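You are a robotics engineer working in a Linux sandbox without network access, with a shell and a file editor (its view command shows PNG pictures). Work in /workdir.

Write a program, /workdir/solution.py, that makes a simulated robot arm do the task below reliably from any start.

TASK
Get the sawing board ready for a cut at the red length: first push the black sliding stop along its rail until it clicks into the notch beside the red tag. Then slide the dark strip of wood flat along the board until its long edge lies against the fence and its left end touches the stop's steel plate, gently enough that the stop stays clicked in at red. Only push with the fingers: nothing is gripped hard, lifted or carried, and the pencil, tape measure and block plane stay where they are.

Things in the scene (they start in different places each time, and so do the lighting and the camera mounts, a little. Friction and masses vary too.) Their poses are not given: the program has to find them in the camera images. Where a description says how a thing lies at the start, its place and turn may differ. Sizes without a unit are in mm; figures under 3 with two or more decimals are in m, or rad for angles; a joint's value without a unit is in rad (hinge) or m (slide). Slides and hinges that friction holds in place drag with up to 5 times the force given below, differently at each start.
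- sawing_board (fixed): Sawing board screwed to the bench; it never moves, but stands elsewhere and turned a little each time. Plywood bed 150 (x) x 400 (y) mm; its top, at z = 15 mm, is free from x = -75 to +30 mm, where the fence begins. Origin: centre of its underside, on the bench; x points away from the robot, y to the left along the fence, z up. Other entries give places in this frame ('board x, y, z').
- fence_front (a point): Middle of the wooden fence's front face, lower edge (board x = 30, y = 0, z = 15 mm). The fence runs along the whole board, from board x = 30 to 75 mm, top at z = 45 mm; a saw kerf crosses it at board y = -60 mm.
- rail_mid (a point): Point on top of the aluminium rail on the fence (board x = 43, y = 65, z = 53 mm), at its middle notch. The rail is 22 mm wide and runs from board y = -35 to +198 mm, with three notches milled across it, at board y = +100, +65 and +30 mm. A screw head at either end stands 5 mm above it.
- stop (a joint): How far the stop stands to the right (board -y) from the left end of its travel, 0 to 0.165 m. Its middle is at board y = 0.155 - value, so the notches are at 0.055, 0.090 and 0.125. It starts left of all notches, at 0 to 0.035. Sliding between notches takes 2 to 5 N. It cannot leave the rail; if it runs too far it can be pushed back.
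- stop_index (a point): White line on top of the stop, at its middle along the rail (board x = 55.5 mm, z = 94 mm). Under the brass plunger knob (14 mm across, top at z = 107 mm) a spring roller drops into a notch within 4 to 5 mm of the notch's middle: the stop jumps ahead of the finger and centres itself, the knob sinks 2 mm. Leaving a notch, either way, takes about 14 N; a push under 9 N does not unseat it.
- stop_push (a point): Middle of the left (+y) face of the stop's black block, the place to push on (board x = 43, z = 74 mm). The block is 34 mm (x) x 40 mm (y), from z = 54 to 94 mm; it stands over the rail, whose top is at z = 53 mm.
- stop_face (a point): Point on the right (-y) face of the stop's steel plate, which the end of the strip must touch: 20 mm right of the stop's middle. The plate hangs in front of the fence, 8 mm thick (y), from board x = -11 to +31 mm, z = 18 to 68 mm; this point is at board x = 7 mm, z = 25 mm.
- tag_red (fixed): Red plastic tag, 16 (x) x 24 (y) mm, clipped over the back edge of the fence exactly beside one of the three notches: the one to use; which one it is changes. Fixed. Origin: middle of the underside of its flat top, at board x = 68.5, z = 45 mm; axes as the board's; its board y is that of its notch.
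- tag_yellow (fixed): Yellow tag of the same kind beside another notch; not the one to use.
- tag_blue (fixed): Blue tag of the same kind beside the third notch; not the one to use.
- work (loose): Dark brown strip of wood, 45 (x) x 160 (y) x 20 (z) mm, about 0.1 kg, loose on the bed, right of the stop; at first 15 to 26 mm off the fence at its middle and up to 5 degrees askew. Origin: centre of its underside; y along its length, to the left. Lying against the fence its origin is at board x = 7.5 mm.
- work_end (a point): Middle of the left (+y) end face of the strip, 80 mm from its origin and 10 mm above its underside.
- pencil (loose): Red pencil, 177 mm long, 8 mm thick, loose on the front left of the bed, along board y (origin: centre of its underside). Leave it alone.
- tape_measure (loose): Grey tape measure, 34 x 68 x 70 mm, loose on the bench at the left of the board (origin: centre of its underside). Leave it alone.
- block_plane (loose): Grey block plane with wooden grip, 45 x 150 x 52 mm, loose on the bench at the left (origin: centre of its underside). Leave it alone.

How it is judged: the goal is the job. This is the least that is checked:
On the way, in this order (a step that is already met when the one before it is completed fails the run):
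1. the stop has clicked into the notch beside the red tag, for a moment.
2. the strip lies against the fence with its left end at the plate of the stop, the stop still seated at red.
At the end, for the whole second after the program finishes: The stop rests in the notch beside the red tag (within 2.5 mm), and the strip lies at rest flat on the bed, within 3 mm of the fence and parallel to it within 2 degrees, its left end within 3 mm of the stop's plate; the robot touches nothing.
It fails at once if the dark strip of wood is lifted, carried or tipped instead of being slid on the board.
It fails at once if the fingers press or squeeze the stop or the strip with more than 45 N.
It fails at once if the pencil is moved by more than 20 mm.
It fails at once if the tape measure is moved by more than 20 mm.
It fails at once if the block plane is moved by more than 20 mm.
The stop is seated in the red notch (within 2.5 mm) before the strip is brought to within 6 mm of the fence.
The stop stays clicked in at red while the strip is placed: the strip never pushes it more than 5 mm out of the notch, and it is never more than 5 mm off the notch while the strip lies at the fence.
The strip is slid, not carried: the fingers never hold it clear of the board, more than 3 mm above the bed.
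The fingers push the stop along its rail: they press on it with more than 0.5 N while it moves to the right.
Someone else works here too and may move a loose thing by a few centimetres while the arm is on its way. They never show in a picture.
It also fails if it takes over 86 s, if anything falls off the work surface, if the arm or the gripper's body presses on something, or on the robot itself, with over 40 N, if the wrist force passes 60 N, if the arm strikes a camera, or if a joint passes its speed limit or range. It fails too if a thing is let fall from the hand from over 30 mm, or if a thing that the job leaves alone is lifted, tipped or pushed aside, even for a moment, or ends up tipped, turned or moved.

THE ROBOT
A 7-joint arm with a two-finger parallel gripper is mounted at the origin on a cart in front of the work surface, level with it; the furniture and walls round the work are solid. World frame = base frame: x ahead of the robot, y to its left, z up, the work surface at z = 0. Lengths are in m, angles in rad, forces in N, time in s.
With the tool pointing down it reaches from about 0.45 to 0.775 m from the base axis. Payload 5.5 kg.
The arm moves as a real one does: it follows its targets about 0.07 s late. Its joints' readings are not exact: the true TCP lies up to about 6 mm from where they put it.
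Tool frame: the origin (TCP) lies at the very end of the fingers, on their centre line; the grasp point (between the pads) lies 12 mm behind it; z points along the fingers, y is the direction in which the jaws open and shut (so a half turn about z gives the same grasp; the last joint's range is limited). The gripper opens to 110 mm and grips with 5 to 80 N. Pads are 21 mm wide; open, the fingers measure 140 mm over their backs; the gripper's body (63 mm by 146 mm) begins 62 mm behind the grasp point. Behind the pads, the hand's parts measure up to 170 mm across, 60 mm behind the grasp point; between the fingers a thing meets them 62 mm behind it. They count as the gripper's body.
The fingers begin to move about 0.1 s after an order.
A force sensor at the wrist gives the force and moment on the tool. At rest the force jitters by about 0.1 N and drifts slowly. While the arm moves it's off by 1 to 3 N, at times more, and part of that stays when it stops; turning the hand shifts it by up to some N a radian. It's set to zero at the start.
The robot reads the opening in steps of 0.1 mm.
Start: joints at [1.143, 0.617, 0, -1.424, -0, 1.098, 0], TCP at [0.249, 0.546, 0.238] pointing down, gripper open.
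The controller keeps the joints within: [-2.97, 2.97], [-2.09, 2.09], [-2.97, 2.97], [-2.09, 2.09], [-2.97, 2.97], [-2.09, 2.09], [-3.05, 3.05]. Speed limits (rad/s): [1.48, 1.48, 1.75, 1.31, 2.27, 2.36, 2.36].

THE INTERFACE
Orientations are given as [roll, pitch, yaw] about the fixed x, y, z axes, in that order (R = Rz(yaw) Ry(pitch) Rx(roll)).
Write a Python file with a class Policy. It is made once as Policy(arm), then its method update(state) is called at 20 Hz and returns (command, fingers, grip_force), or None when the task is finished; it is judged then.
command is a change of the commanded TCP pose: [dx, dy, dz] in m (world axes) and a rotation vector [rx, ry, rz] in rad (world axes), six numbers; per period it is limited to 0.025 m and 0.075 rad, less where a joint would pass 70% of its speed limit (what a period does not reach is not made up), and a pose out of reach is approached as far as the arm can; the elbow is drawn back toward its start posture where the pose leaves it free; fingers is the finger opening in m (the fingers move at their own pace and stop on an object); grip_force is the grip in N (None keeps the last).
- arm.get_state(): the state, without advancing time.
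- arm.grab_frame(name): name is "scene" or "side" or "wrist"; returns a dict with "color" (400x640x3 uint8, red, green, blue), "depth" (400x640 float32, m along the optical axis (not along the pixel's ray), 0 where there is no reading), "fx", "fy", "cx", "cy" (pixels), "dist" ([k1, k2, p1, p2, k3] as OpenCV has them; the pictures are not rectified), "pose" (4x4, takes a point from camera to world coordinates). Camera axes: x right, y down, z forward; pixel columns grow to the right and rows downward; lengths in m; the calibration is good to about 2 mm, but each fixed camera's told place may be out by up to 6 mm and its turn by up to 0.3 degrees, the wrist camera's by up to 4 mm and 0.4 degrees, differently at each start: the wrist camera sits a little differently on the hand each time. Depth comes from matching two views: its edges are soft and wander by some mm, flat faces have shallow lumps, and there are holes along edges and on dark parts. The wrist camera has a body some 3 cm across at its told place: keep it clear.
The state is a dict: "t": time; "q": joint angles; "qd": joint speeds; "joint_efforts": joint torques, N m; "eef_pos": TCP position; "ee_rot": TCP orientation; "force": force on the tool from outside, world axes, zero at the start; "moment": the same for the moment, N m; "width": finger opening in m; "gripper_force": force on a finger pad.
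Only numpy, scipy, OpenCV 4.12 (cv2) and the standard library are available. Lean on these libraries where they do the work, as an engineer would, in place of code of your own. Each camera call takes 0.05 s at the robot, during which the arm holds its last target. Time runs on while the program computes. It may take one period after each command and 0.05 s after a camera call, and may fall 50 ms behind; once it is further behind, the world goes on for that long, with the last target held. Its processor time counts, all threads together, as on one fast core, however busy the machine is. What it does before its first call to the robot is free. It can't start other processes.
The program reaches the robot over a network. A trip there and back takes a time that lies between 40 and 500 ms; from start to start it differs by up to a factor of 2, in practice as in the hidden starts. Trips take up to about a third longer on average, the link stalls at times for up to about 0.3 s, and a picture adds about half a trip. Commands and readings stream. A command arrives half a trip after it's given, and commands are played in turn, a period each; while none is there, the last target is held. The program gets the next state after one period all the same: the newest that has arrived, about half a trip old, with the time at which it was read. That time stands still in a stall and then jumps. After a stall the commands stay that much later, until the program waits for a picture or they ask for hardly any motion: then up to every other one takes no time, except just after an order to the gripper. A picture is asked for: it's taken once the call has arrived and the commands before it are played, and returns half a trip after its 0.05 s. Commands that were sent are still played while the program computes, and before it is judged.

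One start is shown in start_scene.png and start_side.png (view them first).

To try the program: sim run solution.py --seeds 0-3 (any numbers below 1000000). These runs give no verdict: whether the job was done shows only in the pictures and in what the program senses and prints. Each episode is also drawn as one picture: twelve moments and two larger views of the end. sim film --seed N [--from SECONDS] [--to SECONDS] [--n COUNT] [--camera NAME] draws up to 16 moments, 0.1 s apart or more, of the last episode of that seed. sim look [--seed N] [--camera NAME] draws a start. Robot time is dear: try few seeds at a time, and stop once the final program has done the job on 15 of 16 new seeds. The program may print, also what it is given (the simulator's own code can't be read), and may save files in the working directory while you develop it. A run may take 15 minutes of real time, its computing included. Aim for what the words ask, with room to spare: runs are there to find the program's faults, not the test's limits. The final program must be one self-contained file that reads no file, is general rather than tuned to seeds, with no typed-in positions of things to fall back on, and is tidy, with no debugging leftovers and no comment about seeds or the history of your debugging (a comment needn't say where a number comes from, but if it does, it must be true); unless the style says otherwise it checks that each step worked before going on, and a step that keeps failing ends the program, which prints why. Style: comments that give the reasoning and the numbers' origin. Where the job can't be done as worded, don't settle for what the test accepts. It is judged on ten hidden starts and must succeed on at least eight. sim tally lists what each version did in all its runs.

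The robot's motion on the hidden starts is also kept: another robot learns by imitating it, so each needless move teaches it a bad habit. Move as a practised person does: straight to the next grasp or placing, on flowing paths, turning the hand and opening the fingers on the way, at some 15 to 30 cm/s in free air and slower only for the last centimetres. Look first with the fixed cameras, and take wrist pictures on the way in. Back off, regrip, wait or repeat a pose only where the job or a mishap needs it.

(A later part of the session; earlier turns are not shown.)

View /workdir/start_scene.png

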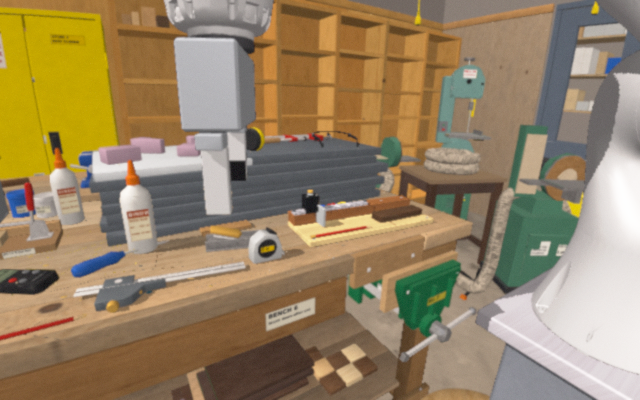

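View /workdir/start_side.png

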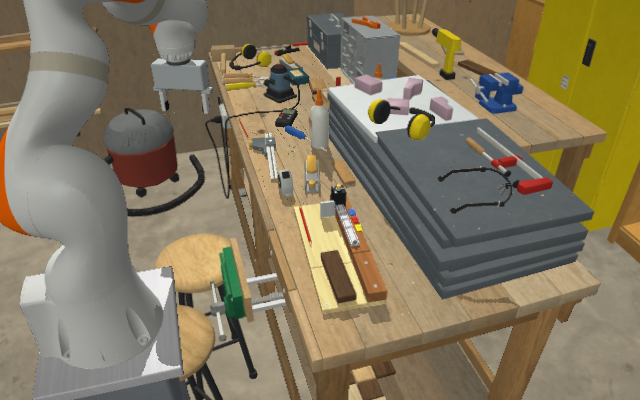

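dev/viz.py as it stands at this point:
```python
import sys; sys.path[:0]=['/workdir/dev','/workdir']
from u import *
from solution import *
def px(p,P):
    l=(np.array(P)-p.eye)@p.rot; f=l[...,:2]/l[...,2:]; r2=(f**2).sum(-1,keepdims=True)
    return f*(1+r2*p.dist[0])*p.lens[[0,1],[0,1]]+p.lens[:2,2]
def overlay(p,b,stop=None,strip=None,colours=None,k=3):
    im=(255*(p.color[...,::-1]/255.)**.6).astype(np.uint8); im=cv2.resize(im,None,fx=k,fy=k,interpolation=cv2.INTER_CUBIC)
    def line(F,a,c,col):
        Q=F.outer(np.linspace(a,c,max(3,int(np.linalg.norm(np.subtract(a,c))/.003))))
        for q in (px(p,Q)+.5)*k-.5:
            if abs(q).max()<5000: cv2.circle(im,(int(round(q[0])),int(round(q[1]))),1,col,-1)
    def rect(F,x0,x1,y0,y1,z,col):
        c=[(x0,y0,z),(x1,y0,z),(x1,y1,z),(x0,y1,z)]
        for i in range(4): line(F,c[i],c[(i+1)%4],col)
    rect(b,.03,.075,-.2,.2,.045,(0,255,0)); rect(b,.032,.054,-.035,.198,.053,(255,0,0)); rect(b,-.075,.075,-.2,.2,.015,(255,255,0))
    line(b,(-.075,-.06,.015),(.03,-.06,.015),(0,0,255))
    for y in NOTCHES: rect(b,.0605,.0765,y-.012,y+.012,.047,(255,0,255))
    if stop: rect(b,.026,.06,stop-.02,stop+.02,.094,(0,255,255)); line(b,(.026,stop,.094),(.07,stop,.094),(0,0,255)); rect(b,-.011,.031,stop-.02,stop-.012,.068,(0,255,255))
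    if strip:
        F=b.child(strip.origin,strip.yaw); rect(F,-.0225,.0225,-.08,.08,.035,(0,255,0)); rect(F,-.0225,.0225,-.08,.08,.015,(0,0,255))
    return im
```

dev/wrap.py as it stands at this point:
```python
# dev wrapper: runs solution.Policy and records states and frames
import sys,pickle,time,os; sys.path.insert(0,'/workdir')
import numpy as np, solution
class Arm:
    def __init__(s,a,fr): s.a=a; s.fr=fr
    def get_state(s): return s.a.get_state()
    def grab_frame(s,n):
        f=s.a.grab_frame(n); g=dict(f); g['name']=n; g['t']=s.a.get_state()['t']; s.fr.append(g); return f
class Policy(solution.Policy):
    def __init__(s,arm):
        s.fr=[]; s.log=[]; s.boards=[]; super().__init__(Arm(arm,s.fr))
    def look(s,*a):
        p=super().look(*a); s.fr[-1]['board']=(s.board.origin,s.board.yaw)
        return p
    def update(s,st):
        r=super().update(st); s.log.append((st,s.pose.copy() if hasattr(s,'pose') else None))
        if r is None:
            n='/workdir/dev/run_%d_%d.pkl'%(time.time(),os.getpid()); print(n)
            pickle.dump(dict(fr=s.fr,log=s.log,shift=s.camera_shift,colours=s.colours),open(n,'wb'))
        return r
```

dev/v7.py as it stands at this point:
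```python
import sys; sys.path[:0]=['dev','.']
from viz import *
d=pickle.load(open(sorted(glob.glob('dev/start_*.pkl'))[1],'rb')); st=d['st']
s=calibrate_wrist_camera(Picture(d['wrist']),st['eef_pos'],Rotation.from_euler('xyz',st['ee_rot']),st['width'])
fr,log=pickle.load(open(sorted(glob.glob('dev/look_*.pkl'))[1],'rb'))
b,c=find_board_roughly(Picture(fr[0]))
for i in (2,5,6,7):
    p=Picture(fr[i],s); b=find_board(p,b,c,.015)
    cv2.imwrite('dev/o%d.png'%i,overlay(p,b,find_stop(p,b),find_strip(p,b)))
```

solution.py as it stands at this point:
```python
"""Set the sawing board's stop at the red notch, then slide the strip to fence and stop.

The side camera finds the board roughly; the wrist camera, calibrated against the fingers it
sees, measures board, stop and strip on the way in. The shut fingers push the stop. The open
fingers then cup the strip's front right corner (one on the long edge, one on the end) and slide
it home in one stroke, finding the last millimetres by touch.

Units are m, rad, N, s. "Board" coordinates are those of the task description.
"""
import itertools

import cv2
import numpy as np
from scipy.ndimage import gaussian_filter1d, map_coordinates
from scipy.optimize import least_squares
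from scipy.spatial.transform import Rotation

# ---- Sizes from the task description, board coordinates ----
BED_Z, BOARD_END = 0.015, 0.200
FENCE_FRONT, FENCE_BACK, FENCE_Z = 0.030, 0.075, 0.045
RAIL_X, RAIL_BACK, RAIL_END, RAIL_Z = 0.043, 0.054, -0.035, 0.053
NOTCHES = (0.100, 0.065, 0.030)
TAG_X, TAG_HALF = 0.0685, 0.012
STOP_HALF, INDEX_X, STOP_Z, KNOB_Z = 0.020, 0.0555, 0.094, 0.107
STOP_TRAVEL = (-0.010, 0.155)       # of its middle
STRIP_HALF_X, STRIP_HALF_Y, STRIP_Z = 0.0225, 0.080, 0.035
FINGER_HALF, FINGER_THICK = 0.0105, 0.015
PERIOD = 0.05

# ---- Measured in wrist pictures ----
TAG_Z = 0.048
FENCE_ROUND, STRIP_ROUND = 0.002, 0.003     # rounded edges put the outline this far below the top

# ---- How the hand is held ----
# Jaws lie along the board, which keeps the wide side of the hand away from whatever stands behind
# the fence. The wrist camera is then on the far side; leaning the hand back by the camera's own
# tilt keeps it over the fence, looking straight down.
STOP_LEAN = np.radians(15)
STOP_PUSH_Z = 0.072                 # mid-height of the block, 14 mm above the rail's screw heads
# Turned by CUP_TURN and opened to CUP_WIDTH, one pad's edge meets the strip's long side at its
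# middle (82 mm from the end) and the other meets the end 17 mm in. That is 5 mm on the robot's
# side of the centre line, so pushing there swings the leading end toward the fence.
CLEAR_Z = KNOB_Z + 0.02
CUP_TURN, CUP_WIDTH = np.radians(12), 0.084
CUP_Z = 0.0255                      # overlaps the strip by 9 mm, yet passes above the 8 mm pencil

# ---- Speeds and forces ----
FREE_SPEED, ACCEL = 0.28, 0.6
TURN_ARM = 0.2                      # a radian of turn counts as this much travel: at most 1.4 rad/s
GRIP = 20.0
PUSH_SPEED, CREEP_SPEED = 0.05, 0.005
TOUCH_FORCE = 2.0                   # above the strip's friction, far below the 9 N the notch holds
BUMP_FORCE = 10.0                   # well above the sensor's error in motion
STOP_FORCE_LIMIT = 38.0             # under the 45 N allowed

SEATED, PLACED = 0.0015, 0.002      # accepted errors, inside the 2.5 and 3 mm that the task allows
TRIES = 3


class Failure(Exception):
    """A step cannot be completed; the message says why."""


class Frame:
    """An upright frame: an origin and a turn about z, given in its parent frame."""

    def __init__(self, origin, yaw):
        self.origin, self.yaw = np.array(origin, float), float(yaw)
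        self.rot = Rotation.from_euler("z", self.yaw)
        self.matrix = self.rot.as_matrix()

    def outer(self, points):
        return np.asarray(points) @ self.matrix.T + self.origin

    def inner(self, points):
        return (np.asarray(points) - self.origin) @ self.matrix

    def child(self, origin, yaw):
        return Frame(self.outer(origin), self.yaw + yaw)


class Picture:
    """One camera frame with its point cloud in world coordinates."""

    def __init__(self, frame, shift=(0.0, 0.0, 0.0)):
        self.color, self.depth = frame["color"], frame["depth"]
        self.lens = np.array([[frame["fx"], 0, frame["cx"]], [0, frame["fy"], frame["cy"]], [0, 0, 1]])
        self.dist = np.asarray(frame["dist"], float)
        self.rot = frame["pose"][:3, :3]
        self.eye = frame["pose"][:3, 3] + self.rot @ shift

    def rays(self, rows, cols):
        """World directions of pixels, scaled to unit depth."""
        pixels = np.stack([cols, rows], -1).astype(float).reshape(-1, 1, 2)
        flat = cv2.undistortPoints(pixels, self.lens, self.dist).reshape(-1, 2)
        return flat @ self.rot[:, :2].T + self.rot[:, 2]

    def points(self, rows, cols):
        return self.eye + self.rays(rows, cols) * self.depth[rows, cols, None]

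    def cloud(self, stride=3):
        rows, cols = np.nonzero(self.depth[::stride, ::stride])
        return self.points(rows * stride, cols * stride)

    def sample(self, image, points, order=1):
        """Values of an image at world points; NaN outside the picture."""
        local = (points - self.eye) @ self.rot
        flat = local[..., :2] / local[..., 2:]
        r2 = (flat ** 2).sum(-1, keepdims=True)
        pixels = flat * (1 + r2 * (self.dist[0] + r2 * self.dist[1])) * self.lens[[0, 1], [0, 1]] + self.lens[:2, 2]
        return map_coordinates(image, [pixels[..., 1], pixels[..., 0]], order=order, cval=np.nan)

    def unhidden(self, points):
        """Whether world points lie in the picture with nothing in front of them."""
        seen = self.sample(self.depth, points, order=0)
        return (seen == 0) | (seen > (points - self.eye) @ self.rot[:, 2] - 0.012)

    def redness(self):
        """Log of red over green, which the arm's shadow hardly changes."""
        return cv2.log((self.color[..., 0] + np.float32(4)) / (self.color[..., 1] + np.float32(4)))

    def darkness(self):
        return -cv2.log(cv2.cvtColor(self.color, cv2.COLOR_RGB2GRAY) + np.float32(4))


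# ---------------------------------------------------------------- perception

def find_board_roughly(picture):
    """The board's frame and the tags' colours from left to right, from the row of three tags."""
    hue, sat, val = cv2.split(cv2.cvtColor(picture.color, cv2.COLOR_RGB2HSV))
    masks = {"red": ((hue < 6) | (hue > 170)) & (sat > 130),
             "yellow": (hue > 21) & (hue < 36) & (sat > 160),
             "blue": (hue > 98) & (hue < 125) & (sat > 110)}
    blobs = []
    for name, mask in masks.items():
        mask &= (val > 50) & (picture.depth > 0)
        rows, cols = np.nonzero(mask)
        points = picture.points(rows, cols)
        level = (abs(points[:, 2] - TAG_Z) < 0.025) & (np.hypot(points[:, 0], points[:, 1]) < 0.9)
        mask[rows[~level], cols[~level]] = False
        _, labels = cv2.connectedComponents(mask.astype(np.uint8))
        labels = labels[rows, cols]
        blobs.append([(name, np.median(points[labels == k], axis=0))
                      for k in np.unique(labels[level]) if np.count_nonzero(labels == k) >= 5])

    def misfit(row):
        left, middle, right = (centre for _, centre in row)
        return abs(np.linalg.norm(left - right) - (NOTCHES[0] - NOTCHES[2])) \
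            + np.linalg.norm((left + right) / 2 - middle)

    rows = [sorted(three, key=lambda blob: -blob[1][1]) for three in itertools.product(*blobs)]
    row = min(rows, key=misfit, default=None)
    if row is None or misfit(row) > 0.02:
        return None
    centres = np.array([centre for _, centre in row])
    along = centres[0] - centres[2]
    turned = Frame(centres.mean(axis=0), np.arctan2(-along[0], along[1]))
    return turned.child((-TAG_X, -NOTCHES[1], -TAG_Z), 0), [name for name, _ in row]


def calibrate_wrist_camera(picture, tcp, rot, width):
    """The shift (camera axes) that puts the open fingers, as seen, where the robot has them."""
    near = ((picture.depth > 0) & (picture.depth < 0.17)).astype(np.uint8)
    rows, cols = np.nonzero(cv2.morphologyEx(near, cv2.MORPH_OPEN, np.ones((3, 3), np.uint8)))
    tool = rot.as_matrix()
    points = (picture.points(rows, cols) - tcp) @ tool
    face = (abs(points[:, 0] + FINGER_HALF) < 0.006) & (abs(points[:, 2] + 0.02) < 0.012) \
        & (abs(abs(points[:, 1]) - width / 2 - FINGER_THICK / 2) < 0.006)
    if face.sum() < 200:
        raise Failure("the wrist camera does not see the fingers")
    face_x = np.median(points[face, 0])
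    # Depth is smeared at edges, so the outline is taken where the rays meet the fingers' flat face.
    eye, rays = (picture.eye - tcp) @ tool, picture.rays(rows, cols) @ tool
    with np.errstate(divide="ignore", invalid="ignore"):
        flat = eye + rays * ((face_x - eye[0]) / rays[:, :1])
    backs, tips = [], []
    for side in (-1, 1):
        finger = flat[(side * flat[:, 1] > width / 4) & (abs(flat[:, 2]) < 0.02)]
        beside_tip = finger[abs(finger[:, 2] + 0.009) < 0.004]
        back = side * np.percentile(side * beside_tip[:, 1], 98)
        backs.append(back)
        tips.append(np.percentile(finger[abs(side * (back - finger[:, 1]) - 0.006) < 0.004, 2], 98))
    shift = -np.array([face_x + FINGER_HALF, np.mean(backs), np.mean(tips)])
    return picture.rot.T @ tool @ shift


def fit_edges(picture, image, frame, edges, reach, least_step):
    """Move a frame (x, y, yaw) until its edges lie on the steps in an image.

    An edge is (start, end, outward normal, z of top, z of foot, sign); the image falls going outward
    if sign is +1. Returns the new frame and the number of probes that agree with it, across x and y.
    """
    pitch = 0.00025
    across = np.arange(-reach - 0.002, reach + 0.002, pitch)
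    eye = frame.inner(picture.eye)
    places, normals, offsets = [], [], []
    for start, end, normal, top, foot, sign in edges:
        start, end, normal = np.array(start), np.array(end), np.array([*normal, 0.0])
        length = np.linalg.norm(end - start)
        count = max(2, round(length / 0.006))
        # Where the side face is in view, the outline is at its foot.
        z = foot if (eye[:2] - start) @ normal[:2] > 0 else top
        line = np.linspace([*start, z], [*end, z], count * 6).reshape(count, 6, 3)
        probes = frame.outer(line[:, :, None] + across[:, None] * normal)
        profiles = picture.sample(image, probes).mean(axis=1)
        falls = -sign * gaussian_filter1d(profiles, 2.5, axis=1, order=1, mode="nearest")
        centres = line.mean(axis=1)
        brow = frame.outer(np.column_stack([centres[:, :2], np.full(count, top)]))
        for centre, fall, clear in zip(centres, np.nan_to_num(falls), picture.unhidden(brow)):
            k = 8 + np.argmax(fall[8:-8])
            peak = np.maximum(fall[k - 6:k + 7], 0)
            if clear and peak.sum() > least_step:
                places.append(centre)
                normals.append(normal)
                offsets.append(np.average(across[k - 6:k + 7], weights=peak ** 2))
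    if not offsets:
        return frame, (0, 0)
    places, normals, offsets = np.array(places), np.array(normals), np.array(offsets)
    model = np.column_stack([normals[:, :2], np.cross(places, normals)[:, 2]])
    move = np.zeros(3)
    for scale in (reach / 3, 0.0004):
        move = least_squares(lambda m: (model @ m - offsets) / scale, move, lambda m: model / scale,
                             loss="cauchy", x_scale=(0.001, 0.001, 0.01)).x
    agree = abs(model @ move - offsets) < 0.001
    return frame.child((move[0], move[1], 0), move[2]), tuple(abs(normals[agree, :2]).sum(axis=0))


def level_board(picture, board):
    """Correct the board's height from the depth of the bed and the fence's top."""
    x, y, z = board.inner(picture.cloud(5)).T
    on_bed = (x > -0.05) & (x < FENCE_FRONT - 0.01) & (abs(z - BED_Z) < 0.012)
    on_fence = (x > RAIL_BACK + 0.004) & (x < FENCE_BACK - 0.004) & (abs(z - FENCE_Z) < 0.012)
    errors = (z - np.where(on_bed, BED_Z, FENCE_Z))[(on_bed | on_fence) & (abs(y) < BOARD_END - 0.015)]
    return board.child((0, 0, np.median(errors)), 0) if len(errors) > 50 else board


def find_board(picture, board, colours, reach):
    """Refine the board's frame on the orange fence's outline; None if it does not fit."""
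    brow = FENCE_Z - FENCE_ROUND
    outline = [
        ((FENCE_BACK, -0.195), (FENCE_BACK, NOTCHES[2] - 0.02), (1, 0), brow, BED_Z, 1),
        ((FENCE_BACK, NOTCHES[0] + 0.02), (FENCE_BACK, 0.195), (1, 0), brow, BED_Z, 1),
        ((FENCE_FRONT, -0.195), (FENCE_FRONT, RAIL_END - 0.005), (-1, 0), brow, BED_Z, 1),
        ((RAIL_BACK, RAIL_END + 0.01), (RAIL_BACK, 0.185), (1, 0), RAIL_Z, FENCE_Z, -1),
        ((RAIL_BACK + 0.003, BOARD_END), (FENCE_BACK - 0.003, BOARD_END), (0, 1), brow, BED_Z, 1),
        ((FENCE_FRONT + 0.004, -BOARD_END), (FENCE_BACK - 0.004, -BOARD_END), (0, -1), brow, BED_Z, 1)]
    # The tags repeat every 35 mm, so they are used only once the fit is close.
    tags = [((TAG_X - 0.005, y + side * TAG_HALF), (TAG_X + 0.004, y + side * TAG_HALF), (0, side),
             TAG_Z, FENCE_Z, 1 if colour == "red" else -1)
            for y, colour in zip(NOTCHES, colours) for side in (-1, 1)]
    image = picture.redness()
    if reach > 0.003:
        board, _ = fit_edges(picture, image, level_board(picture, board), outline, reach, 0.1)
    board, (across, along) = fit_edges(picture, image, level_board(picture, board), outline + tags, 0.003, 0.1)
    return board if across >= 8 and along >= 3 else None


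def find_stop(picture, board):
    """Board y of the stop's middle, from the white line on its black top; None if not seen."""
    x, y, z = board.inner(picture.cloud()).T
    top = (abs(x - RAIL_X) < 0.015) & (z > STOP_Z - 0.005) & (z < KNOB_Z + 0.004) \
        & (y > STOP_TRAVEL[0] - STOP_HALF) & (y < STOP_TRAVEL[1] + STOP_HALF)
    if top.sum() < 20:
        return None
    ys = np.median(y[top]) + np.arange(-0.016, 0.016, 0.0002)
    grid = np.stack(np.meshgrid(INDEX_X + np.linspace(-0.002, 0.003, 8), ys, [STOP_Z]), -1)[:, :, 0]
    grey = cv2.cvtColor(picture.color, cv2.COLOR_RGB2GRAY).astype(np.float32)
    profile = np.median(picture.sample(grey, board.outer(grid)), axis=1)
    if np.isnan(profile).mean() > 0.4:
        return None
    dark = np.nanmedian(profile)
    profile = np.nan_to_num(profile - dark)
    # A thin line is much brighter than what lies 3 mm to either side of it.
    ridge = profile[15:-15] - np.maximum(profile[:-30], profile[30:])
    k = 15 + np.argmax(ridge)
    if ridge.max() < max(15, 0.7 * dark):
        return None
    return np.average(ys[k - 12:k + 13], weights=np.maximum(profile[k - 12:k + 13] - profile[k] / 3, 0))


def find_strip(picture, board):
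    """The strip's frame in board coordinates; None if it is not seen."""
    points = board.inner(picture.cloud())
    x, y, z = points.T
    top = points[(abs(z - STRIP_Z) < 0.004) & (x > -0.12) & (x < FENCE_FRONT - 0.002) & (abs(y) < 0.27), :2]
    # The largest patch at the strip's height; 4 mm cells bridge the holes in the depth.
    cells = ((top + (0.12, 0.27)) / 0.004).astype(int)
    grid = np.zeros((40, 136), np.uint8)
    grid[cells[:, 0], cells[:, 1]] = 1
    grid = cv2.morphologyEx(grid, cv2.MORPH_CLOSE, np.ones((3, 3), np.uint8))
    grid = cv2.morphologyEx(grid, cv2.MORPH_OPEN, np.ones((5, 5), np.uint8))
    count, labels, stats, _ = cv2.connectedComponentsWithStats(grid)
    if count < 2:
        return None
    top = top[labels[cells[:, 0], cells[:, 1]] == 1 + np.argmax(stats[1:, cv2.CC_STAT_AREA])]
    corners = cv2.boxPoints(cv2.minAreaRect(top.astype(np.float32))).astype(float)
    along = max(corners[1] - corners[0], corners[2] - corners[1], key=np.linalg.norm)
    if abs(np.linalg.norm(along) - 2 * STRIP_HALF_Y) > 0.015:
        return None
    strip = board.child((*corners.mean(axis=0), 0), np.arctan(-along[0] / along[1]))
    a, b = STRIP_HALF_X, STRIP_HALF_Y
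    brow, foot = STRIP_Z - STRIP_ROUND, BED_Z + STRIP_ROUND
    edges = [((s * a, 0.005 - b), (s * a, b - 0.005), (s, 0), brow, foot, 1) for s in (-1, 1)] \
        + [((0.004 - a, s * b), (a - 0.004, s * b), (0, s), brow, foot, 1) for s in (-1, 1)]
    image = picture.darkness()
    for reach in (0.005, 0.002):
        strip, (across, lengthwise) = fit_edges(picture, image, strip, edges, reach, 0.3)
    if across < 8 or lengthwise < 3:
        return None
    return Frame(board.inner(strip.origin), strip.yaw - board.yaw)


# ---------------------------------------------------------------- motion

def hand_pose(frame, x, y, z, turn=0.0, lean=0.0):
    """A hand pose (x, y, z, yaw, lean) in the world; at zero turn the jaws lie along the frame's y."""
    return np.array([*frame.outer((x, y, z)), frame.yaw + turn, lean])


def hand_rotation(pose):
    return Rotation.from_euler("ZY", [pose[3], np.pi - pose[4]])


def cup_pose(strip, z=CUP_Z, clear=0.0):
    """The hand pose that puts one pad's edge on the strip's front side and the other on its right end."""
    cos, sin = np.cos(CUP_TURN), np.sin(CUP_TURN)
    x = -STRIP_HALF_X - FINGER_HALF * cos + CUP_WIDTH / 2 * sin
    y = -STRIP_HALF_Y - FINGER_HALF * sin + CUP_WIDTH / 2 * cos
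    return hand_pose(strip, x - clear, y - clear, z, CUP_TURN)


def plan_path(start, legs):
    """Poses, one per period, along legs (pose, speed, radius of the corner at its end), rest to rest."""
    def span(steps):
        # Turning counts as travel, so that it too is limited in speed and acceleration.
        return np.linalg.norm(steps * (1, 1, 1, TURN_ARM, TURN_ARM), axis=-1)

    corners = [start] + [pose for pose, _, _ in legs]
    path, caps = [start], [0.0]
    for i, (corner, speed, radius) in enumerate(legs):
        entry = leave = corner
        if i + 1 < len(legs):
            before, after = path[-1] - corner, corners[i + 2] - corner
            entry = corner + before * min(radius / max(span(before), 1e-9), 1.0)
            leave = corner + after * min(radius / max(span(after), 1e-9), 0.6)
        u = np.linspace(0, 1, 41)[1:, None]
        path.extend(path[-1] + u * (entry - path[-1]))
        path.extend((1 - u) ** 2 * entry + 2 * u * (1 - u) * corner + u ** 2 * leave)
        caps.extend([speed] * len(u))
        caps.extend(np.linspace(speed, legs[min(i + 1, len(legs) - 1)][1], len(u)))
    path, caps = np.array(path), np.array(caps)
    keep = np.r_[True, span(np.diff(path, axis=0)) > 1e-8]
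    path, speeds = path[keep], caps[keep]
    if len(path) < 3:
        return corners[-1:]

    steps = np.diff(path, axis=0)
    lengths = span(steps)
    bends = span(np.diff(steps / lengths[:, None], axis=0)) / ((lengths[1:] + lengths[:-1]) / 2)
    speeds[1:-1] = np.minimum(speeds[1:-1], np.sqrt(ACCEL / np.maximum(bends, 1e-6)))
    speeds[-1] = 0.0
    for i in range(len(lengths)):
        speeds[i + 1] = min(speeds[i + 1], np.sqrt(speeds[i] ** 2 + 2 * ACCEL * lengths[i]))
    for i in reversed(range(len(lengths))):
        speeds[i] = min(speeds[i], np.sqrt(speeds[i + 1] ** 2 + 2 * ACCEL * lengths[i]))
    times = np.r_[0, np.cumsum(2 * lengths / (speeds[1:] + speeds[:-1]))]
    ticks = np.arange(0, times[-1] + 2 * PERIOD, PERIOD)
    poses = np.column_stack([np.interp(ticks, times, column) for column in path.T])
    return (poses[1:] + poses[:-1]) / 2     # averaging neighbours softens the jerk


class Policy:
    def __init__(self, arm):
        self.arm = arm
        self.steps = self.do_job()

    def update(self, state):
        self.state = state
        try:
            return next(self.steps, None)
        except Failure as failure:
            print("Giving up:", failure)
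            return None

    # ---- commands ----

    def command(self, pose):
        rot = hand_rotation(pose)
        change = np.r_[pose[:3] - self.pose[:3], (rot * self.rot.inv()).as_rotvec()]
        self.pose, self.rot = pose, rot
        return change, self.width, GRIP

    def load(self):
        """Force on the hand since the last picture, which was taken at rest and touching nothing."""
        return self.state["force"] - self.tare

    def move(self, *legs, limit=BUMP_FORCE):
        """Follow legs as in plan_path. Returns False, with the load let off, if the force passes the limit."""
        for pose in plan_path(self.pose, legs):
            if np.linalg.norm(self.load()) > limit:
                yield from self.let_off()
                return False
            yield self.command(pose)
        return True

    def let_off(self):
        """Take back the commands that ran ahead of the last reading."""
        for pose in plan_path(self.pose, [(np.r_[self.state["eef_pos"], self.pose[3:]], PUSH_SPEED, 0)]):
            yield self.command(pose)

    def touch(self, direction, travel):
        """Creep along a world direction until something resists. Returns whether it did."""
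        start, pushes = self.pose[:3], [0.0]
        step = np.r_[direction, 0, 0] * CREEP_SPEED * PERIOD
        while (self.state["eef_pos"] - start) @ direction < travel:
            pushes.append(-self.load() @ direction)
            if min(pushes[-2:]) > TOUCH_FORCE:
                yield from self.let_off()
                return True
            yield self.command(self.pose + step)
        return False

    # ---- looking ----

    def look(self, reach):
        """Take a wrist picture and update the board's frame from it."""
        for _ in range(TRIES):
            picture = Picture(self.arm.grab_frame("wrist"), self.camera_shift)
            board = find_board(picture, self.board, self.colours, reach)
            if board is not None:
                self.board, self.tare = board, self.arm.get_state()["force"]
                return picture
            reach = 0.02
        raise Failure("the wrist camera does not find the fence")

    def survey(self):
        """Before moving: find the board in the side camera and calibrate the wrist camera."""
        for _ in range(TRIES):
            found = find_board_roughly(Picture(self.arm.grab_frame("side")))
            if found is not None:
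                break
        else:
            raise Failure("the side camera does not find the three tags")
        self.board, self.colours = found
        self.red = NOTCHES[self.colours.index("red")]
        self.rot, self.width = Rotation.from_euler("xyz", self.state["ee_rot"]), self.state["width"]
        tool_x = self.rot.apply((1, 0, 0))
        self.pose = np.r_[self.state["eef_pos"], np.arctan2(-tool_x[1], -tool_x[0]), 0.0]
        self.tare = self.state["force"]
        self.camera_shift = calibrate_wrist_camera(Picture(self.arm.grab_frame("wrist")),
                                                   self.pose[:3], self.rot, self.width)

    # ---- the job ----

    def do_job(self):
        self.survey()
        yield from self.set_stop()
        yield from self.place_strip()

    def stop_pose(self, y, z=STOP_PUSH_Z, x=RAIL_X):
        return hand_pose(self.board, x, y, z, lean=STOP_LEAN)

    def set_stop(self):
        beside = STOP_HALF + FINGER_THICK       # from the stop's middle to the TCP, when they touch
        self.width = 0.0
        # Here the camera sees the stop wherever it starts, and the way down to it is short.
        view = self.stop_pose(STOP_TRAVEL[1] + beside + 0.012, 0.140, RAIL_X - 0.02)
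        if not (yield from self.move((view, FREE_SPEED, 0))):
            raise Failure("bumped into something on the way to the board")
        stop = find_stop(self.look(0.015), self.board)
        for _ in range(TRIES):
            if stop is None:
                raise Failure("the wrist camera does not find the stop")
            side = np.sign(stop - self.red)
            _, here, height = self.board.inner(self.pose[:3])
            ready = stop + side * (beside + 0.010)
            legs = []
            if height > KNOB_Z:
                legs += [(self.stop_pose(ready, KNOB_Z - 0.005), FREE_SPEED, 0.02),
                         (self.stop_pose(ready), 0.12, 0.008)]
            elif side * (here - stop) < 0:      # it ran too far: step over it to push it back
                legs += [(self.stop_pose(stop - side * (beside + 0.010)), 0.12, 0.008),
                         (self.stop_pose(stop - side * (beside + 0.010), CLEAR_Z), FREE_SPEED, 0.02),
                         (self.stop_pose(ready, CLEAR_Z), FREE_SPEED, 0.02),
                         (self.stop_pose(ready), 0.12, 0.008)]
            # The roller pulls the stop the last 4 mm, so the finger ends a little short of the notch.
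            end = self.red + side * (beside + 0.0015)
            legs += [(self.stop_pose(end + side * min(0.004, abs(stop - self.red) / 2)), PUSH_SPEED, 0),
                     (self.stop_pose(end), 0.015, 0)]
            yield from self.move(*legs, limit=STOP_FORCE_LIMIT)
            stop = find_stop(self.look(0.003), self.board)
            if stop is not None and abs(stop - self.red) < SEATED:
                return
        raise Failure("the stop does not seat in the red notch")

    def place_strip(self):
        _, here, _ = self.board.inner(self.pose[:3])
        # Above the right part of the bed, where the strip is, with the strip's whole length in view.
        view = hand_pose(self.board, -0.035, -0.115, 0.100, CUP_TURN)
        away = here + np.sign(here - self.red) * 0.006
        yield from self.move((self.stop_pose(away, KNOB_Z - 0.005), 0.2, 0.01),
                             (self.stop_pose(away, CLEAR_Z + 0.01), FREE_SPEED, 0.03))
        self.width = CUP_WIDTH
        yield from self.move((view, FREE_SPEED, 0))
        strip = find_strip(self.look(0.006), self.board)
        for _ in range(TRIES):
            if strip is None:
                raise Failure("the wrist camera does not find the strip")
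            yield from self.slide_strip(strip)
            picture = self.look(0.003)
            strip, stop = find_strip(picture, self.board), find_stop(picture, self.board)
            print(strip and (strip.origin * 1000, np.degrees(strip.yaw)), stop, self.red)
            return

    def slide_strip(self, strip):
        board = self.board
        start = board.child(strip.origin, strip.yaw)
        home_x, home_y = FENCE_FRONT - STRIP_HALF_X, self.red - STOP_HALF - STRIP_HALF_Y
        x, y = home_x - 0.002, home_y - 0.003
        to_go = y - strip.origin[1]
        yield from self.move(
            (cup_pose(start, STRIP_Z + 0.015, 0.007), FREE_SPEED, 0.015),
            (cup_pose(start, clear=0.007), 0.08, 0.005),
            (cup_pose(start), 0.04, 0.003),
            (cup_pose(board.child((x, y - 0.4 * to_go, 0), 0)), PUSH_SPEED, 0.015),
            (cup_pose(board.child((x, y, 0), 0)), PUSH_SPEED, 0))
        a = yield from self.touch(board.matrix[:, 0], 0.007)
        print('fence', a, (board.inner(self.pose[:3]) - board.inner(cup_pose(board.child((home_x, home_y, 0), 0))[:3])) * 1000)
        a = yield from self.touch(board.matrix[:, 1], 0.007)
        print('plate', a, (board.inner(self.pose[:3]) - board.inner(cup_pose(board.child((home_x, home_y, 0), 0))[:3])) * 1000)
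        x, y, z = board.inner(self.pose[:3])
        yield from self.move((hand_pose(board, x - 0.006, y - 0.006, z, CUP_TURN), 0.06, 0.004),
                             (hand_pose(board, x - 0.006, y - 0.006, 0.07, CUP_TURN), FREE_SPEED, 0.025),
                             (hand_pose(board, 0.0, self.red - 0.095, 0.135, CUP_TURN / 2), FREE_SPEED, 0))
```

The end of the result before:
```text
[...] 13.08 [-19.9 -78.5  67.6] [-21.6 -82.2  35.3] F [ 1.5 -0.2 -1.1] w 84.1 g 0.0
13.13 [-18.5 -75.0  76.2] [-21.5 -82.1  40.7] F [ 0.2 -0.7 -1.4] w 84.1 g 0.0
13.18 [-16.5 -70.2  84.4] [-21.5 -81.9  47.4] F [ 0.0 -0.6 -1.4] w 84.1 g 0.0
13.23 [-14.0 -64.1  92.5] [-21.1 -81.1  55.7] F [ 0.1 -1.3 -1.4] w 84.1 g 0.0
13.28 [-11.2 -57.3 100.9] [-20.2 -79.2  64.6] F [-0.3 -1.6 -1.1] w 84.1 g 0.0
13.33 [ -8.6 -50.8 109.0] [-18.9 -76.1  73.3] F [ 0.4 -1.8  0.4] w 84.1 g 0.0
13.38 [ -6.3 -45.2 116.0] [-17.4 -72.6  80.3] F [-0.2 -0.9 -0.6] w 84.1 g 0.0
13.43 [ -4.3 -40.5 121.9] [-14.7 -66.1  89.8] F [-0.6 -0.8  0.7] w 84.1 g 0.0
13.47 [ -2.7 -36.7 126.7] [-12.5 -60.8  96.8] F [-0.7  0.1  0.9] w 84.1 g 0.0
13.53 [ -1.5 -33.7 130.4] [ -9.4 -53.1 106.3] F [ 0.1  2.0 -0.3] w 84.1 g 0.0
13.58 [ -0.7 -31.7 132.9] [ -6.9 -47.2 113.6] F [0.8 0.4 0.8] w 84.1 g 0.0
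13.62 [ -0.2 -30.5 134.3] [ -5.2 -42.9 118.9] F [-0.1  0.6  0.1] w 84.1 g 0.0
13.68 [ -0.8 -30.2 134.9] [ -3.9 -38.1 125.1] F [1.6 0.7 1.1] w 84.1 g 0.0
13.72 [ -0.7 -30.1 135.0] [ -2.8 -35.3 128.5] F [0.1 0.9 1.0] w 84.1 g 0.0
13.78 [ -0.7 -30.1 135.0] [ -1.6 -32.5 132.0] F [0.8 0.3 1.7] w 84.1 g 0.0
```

```bash
cd /workdir; python3 - <<'E'
s=open('solution.py').read()

# visibility test on both sides of an edge
s=s.replace("""        brow = frame.outer(np.column_stack([centres[:, :2], np.full(count, top)]))
        for centre, fall, clear in zip(centres, np.nan_to_num(falls), picture.unhidden(brow)):
""","""        visible = picture.unhidden(frame.outer(centres + 0.002 * normal)) \\
            & picture.unhidden(frame.outer(centres - 0.002 * normal + (0, 0, top - z)))
        for centre, fall, clear in zip(centres, np.nan_to_num(falls), visible):
""")

a=s.index("def find_strip("); b=s.index("    a, b = STRIP_HALF_X")
s=s[:a]+'''def find_strip_roughly(picture, board, stride, band):
    """The strip's frame and seen length, from the largest patch within a band about its height."""
    points = board.inner(picture.cloud(stride))
    x, y, z = points.T
    top = points[(abs(z - STRIP_Z) < band) & (x > -0.12) & (x < FENCE_FRONT - band) & (abs(y) < 0.27), :2]
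    # On a 4 mm grid, closing bridges the holes in the depth and opening removes thin things.
    cells = ((top + (0.12, 0.27)) / 0.004).astype(int)
    grid = np.zeros((40, 136), np.uint8)
    grid[cells[:, 0], cells[:, 1]] = 1
    grid = cv2.morphologyEx(grid, cv2.MORPH_CLOSE, np.ones((3, 3), np.uint8))
    grid = cv2.morphologyEx(grid, cv2.MORPH_OPEN, np.ones((5, 5), np.uint8))
    count, labels, stats, _ = cv2.connectedComponentsWithStats(grid)
    if count < 2:
        return None, 0.0
    top = top[labels[cells[:, 0], cells[:, 1]] == 1 + np.argmax(stats[1:, cv2.CC_STAT_AREA])]
    corners = cv2.boxPoints(cv2.minAreaRect(top.astype(np.float32))).astype(float)
    along = max(corners[1] - corners[0], corners[2] - corners[1], key=np.linalg.norm)
    along *= np.copysign(1, along[1])
    return board.child((*corners.mean(axis=0), 0), np.arctan2(-along[0], along[1])), np.linalg.norm(along)


def find_strip(picture, board):
    """The strip's frame in board coordinates, from its dark outline; None if it is not seen whole."""
    strip, length = find_strip_roughly(picture, board, 3, 0.004)
    if abs(length - 2 * STRIP_HALF_Y) > 0.015:
        return None
'''+s[b:]

a=s.index("class Policy:")
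s=s[:a]+'''class Policy:
    def __init__(self, arm):
        self.arm = arm
        self.steps = self.do_job()

    def update(self, state):
        self.state = state
        try:
            return next(self.steps, None)
        except Failure as failure:
            print("Giving up:", failure)
            return None

    def do_job(self):
        strip = self.survey()
        yield from self.set_stop()
        yield from self.place_strip(strip)

    # ---- commands ----

    def command(self, pose):
        rot = hand_rotation(pose)
        change = np.r_[pose[:3] - self.pose[:3], (rot * self.rot.inv()).as_rotvec()]
        self.pose, self.rot = pose, rot
        return change, self.width, GRIP

    def move(self, legs, limit=BUMP_FORCE, open_when_clear=None):
        """Follow legs as in plan_path. Returns False, with the load let off, if the force passes the limit."""
        for pose in plan_path(self.pose, legs):
            if np.linalg.norm(self.state["force"]) > limit:
                yield from self.let_off(0.002)
                return False
            if open_when_clear and pose[2] > self.board.origin[2] + CLEAR_Z:
                self.width = open_when_clear
            yield self.command(pose)
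        return True

    def let_off(self, extra):
        """Go back to where the last reading was taken, and a little further along the force."""
        force = self.state["force"]
        target = np.r_[self.state["eef_pos"] + extra * force / np.linalg.norm(force), self.pose[3:]]
        for pose in plan_path(self.pose, [(target, NEAR_SPEED, 0)]):
            yield self.command(pose)

    def touch(self, direction, tare):
        """Creep along a world direction until something resists. Returns whether it did.

        The command never leads the last reading by more than CREEP_LEAD, so however late the
        readings come, the arm's stiffness cannot build up more than a few newtons.
        """
        start, pushes = self.pose, [0.0]
        for _ in range(round(CREEP_TIME / PERIOD)):
            reached = (self.state["eef_pos"] - start[:3]) @ direction
            pushes.append((tare - self.state["force"]) @ direction)
            if pushes[-1] > TOUCH_FORCE and pushes[-2] > TOUCH_FORCE / 2:
                yield self.command(start + np.r_[direction, 0, 0] * (reached - CREEP_LEAD / 3))
                return True
            if reached > CREEP_RANGE:
                break
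            ordered = (self.pose - start)[:3] @ direction
            step = np.clip(reached + CREEP_LEAD - ordered, 0, CREEP_SPEED * PERIOD)
            yield self.command(self.pose + np.r_[direction, 0, 0] * step)
        return False

    # ---- looking ----

    def survey(self):
        """Before moving: find the board in the side camera and calibrate the wrist camera.

        Returns the strip's rough frame.
        """
        for _ in range(TRIES):
            picture = Picture(self.arm.grab_frame("side"))
            found = find_board_roughly(picture)
            if found is not None:
                self.board, self.colours = level_board(picture, found[0]), found[1]
                strip, _ = find_strip_roughly(picture, self.board, 1, 0.008)
                if strip is not None:
                    break
        else:
            raise Failure("the side camera does not find the three tags and the strip")
        self.red = NOTCHES[self.colours.index("red")]
        self.rot, self.width = Rotation.from_euler("xyz", self.state["ee_rot"]), self.state["width"]
        tool_x = self.rot.apply((1, 0, 0))
        self.pose = np.r_[self.state["eef_pos"], np.arctan2(-tool_x[1], -tool_x[0]), 0.0]
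        self.camera_shift = calibrate_wrist_camera(Picture(self.arm.grab_frame("wrist")),
                                                   self.pose[:3], self.rot, self.width)
        return strip

    def look(self, reach):
        """Take a wrist picture and update the board's frame, believed to be within reach, from it."""
        for _ in range(TRIES):
            picture = Picture(self.arm.grab_frame("wrist"), self.camera_shift)
            board = find_board(picture, self.board, self.colours, reach)
            if board is not None:
                self.board = board
                return picture
            reach = 0.02
        raise Failure("the wrist camera does not find the fence")

    def look_for_stop(self, reach):
        for _ in range(TRIES):
            picture = self.look(reach)
            stop = find_stop(picture, self.board)
            if stop is not None:
                return stop
        raise Failure("the wrist camera does not find the stop")

    # ---- the stop ----

    def stop_pose(self, y, z=STOP_PUSH_Z, x=RAIL_X):
        return hand_pose(self.board, x, y, z, lean=STOP_LEAN)

    def set_stop(self):
        self.width = 0.0
        # From here the camera sees the stop wherever it starts, and the way down to it is short.
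        view = self.stop_pose(STOP_TRAVEL[1] + BESIDE_STOP + 0.012, 0.140, RAIL_X - 0.02)
        if not (yield from self.move([(view, FREE_SPEED, 0)])):
            raise Failure("bumped into something on the way to the board")
        stop = self.look_for_stop(0.015)
        for _ in range(TRIES):
            yield from self.push_stop(stop)
            stop = self.look_for_stop(0.003)
            if abs(stop - self.red) < SEATED:
                return
        raise Failure(f"the stop stays {abs(stop - self.red) * 1000:.0f} mm from the red notch")

    def push_stop(self, stop):
        side = np.sign(stop - self.red)
        _, here, height = self.board.inner(self.pose[:3])
        ready = stop + side * (BESIDE_STOP + 0.010)
        legs = []
        if height > KNOB_Z:
            legs += [(self.stop_pose(ready, KNOB_Z - 0.005), FREE_SPEED, 0.02),
                     (self.stop_pose(ready), NEAR_SPEED, 0.008)]
        elif side * (here - stop) < 0:      # it ran too far: step over it to push it back
            legs += self.way_up_from_stop(stop) + [(self.stop_pose(ready, CLEAR_Z + 0.01), FREE_SPEED, 0.02),
                                                   (self.stop_pose(ready), NEAR_SPEED, 0.008)]
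        # The roller pulls the stop the last 4 mm, so the finger ends a little short of the notch.
        end = self.red + side * (BESIDE_STOP + 0.001)
        legs += [(self.stop_pose(end + side * min(0.004, abs(stop - self.red) / 2)), STOP_SPEED, 0),
                 (self.stop_pose(end), STOP_SPEED / 2, 0)]
        yield from self.move(legs, STOP_FORCE_LIMIT)

    def way_up_from_stop(self, stop):
        _, here, _ = self.board.inner(self.pose[:3])
        away = here + np.sign(here - stop) * 0.005
        return [(self.stop_pose(away, STOP_PUSH_Z + 0.005), NEAR_SPEED, 0.005),
                (self.stop_pose(away, CLEAR_Z + 0.015), FREE_SPEED, 0.03)]

    # ---- the strip ----

    def place_strip(self, rough):
        # The strip is measured as late as possible, from just above it, in case someone has moved it.
        x, y, _ = self.board.inner(rough.origin)
        view = hand_pose(self.board, x - 0.015, y - 0.012, 0.100, CUP_TURN)
        legs = self.way_up_from_stop(self.red) + [(view, FREE_SPEED, 0)]
        if not (yield from self.move(legs, STOP_FORCE_LIMIT, open_when_clear=CUP_WIDTH)):
            raise Failure("bumped into something on the way to the strip")
        picture = self.look(0.006)
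        strip = find_strip(picture, self.board)
        for _ in range(TRIES):
            if strip is not None:
                yield from self.slide_strip(strip)
            # From here the stop and the whole strip are in view, and the hand is clear of both.
            view = hand_pose(self.board, 0.0, self.red - 0.095, 0.135, CUP_TURN)
            yield from self.move(self.way_up_from_strip() + [(view, FREE_SPEED, 0)], STOP_FORCE_LIMIT)
            picture = self.look(0.003)
            strip, stop = find_strip(picture, self.board), find_stop(picture, self.board)
            print(strip and (strip.origin * 1000, np.degrees(strip.yaw)), stop, self.red)
            return

    def slide_strip(self, strip):
        board, tare = self.board, self.arm.get_state()["force"]
        start = board.child(strip.origin, strip.yaw)
        home_x, home_y = FENCE_FRONT - STRIP_HALF_X, self.red - STOP_HALF - STRIP_HALF_Y
        x, y = home_x - 0.001, home_y - 0.002
        to_go = y - strip.origin[1]
        ok = yield from self.move([
            (cup_pose(start, STRIP_Z + 0.015, 0.007), FREE_SPEED, 0.015),
            (cup_pose(start, clear=0.007), NEAR_SPEED, 0.005),
            (cup_pose(start), STRIP_SPEED, 0.003),
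            (cup_pose(board.child((x, y - 0.4 * to_go, 0), 0)), STRIP_SPEED, 0.015),
            (cup_pose(board.child((x, y - 0.004, 0), 0)), STRIP_SPEED, 0),
            (cup_pose(board.child((x, y, 0), 0)), 0.015, 0)])
        a = yield from self.touch(board.matrix[:, 0], tare)
        print('fence', ok, a, (board.inner(self.pose[:3]) - board.inner(cup_pose(board.child((home_x, home_y, 0), 0))[:3])) * 1000)
        a = yield from self.touch(board.matrix[:, 1], tare)
        print('plate', a, (board.inner(self.pose[:3]) - board.inner(cup_pose(board.child((home_x, home_y, 0), 0))[:3])) * 1000)

    def way_up_from_strip(self):
        """Off the strip sideways first: rising while touching, the pads would lift it."""
        x, y, z = self.board.inner(self.pose[:3])
        if z > STRIP_Z + 0.02:
            return []
        return [(hand_pose(self.board, x - 0.006, y - 0.006, z, CUP_TURN), STRIP_SPEED, 0.004),
                (hand_pose(self.board, x - 0.006, y - 0.006, 0.07, CUP_TURN), FREE_SPEED, 0.025)]
'''
s=s.replace("PUSH_SPEED, CREEP_SPEED = 0.05, 0.005","""NEAR_SPEED, STRIP_SPEED, STOP_SPEED = 0.10, 0.06, 0.04
CREEP_SPEED, CREEP_RANGE, CREEP_TIME = 0.004, 0.006, 6.0
CREEP_LEAD = 0.0006""").replace("CLEAR_Z = KNOB_Z + 0.02\n","CLEAR_Z = KNOB_Z + 0.015\nBESIDE_STOP = STOP_HALF + FINGER_THICK\n").replace("TOUCH_FORCE = 2.0 ","TOUCH_FORCE = 2.2 ")
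open('solution.py','w').write(s)
E
cat > dev/v9.py <<'E'
import sys,time; sys.path[:0]=['dev','.']
from viz import *
np.set_printoptions(precision=1,suppress=True,linewidth=200)
for fn in sorted(glob.glob('dev/start_*.pkl')):
    d=pickle.load(open(fn,'rb')); p=Picture(d['side']); t=time.process_time()
    b,c=find_board_roughly(p); b=level_board(p,b); s,l=find_strip_roughly(p,b,1,.008)
    print(b.origin*1000,b.inner(s.origin)*1000,np.degrees(s.yaw-b.yaw),l,time.process_time()-t)
E
python3 dev/v9.py; sim run dev/wrap.py --seeds 2-7
```

```text
[513.4  17.3  -5.5] [ -14.6 -108.     0. ] -3.0576775406895145 0.16266754636158648 0.12409158199999992
[557.9 113.3  -4.1] [ -25.4 -110.4    0. ] -0.19287835704799958 0.16691461905203342 0.16053785799999987
[562.6 137.8   1.5] [ -16.6 -100.7    0. ] -0.18998710391753118 0.1650809184386664 0.17609425700000014
[591.9  87.5  -5. ] [ -36.3 -109.4    0. ] 4.26392118205715 0.16523087680070395 0.19132076199999992
seed 2: ran (15.77 s, 0.1 s of it while the program computed)
  peaks (forces smoothed over 0.04 s; joint_speed as a share of its limit): {'wrist_N': 22.87, 'joint_speed': 0.4}
  printed:
    fence True True [ 0.15923483 -2.          0.        ]
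    plate True [0.15923483 1.09424675 0.        ]
    (array([  7.91799631, -35.13465003,   0.        ]), np.float64(-0.07768051128451221)) 0.0649176508227213 0.065
    /workdir/dev/run_1799218535_1336.pkl
seed 3: ran (16.81 s, 0.11 s of it while the program computed)
  peaks (forces smoothed over 0.04 s; joint_speed as a share of its limit): {'wrist_N': 23.17, 'joint_speed': 0.37}
  printed:
    fence True True [ 0.04863993 -2.          0.        ]
    plate True [0.04863993 0.38673463 0.        ]
    (array([  7.64695782, -69.55114798,   0.        ]), np.float64(0.017222596679921938)) 0.030664005700902445 0.03
    /workdir/dev/run_1799218535_1338.pkl
seed 4: ran (7.72 s, 0.05 s of it while the program computed)
  peaks (forces smoothed over 0.04 s; joint_speed as a share of its limit): {'wrist_N': 25.63, 'joint_speed': 0.23}
  printed:
    Giving up: the stop stays 2 mm from the red notch
    /workdir/dev/run_1799218530_1342.pkl
seed 5: ran (16.27 s, 0.05 s of it while the program computed)
  peaks (forces smoothed over 0.04 s; joint_speed as a share of its limit): {'wrist_N': 22.54, 'joint_speed': 0.47}
  printed:
    fence True True [-0.19843976 -2.          0.        ]
    plate True [-0.19843976  1.32563687  0.        ]
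    (array([  7.61125098, -35.20477346,   0.        ]), np.float64(-0.08966380025377728)) 0.06512220718703732 0.065
    /workdir/dev/run_1799218535_1341.pkl
seed 6: ran (16.73 s, 0.11 s of it while the program computed)
  peaks (forces smoothed over 0.04 s; joint_speed as a share of its limit): {'wrist_N': 27.21, 'joint_speed': 0.46}
  printed:
    fence True True [ 0.72172247 -2.          0.        ]
    plate True [0.72172247 1.02693198 0.        ]
    (array([  7.35102871, -35.07718607,   0.        ]), np.float64(-0.028735608757111508)) 0.06576394124983521 0.065
    /workdir/dev/run_1799218545_1370.pkl
seed 7: ran (10.51 s)
  peaks (forces smoothed over 0.04 s; joint_speed as a share of its limit): {'wrist_N': 22.21, 'joint_speed': 0.39}
  printed:
    Giving up: the wrist camera does not find the fence
    /workdir/dev/run_1799218546_1378.pkl
seed 2 drawn, picture: /workdir/pics/film_14_2.png
seed 3 drawn, picture: /workdir/pics/film_14_3.png
seed 4 drawn, picture: /workdir/pics/film_14_4.png
seed 5 drawn, picture: /workdir/pics/film_14_5.png
seed 6 drawn, picture: /workdir/pics/film_14_6.png
seed 7 drawn, picture: /workdir/pics/film_14_7.png
6 run
```

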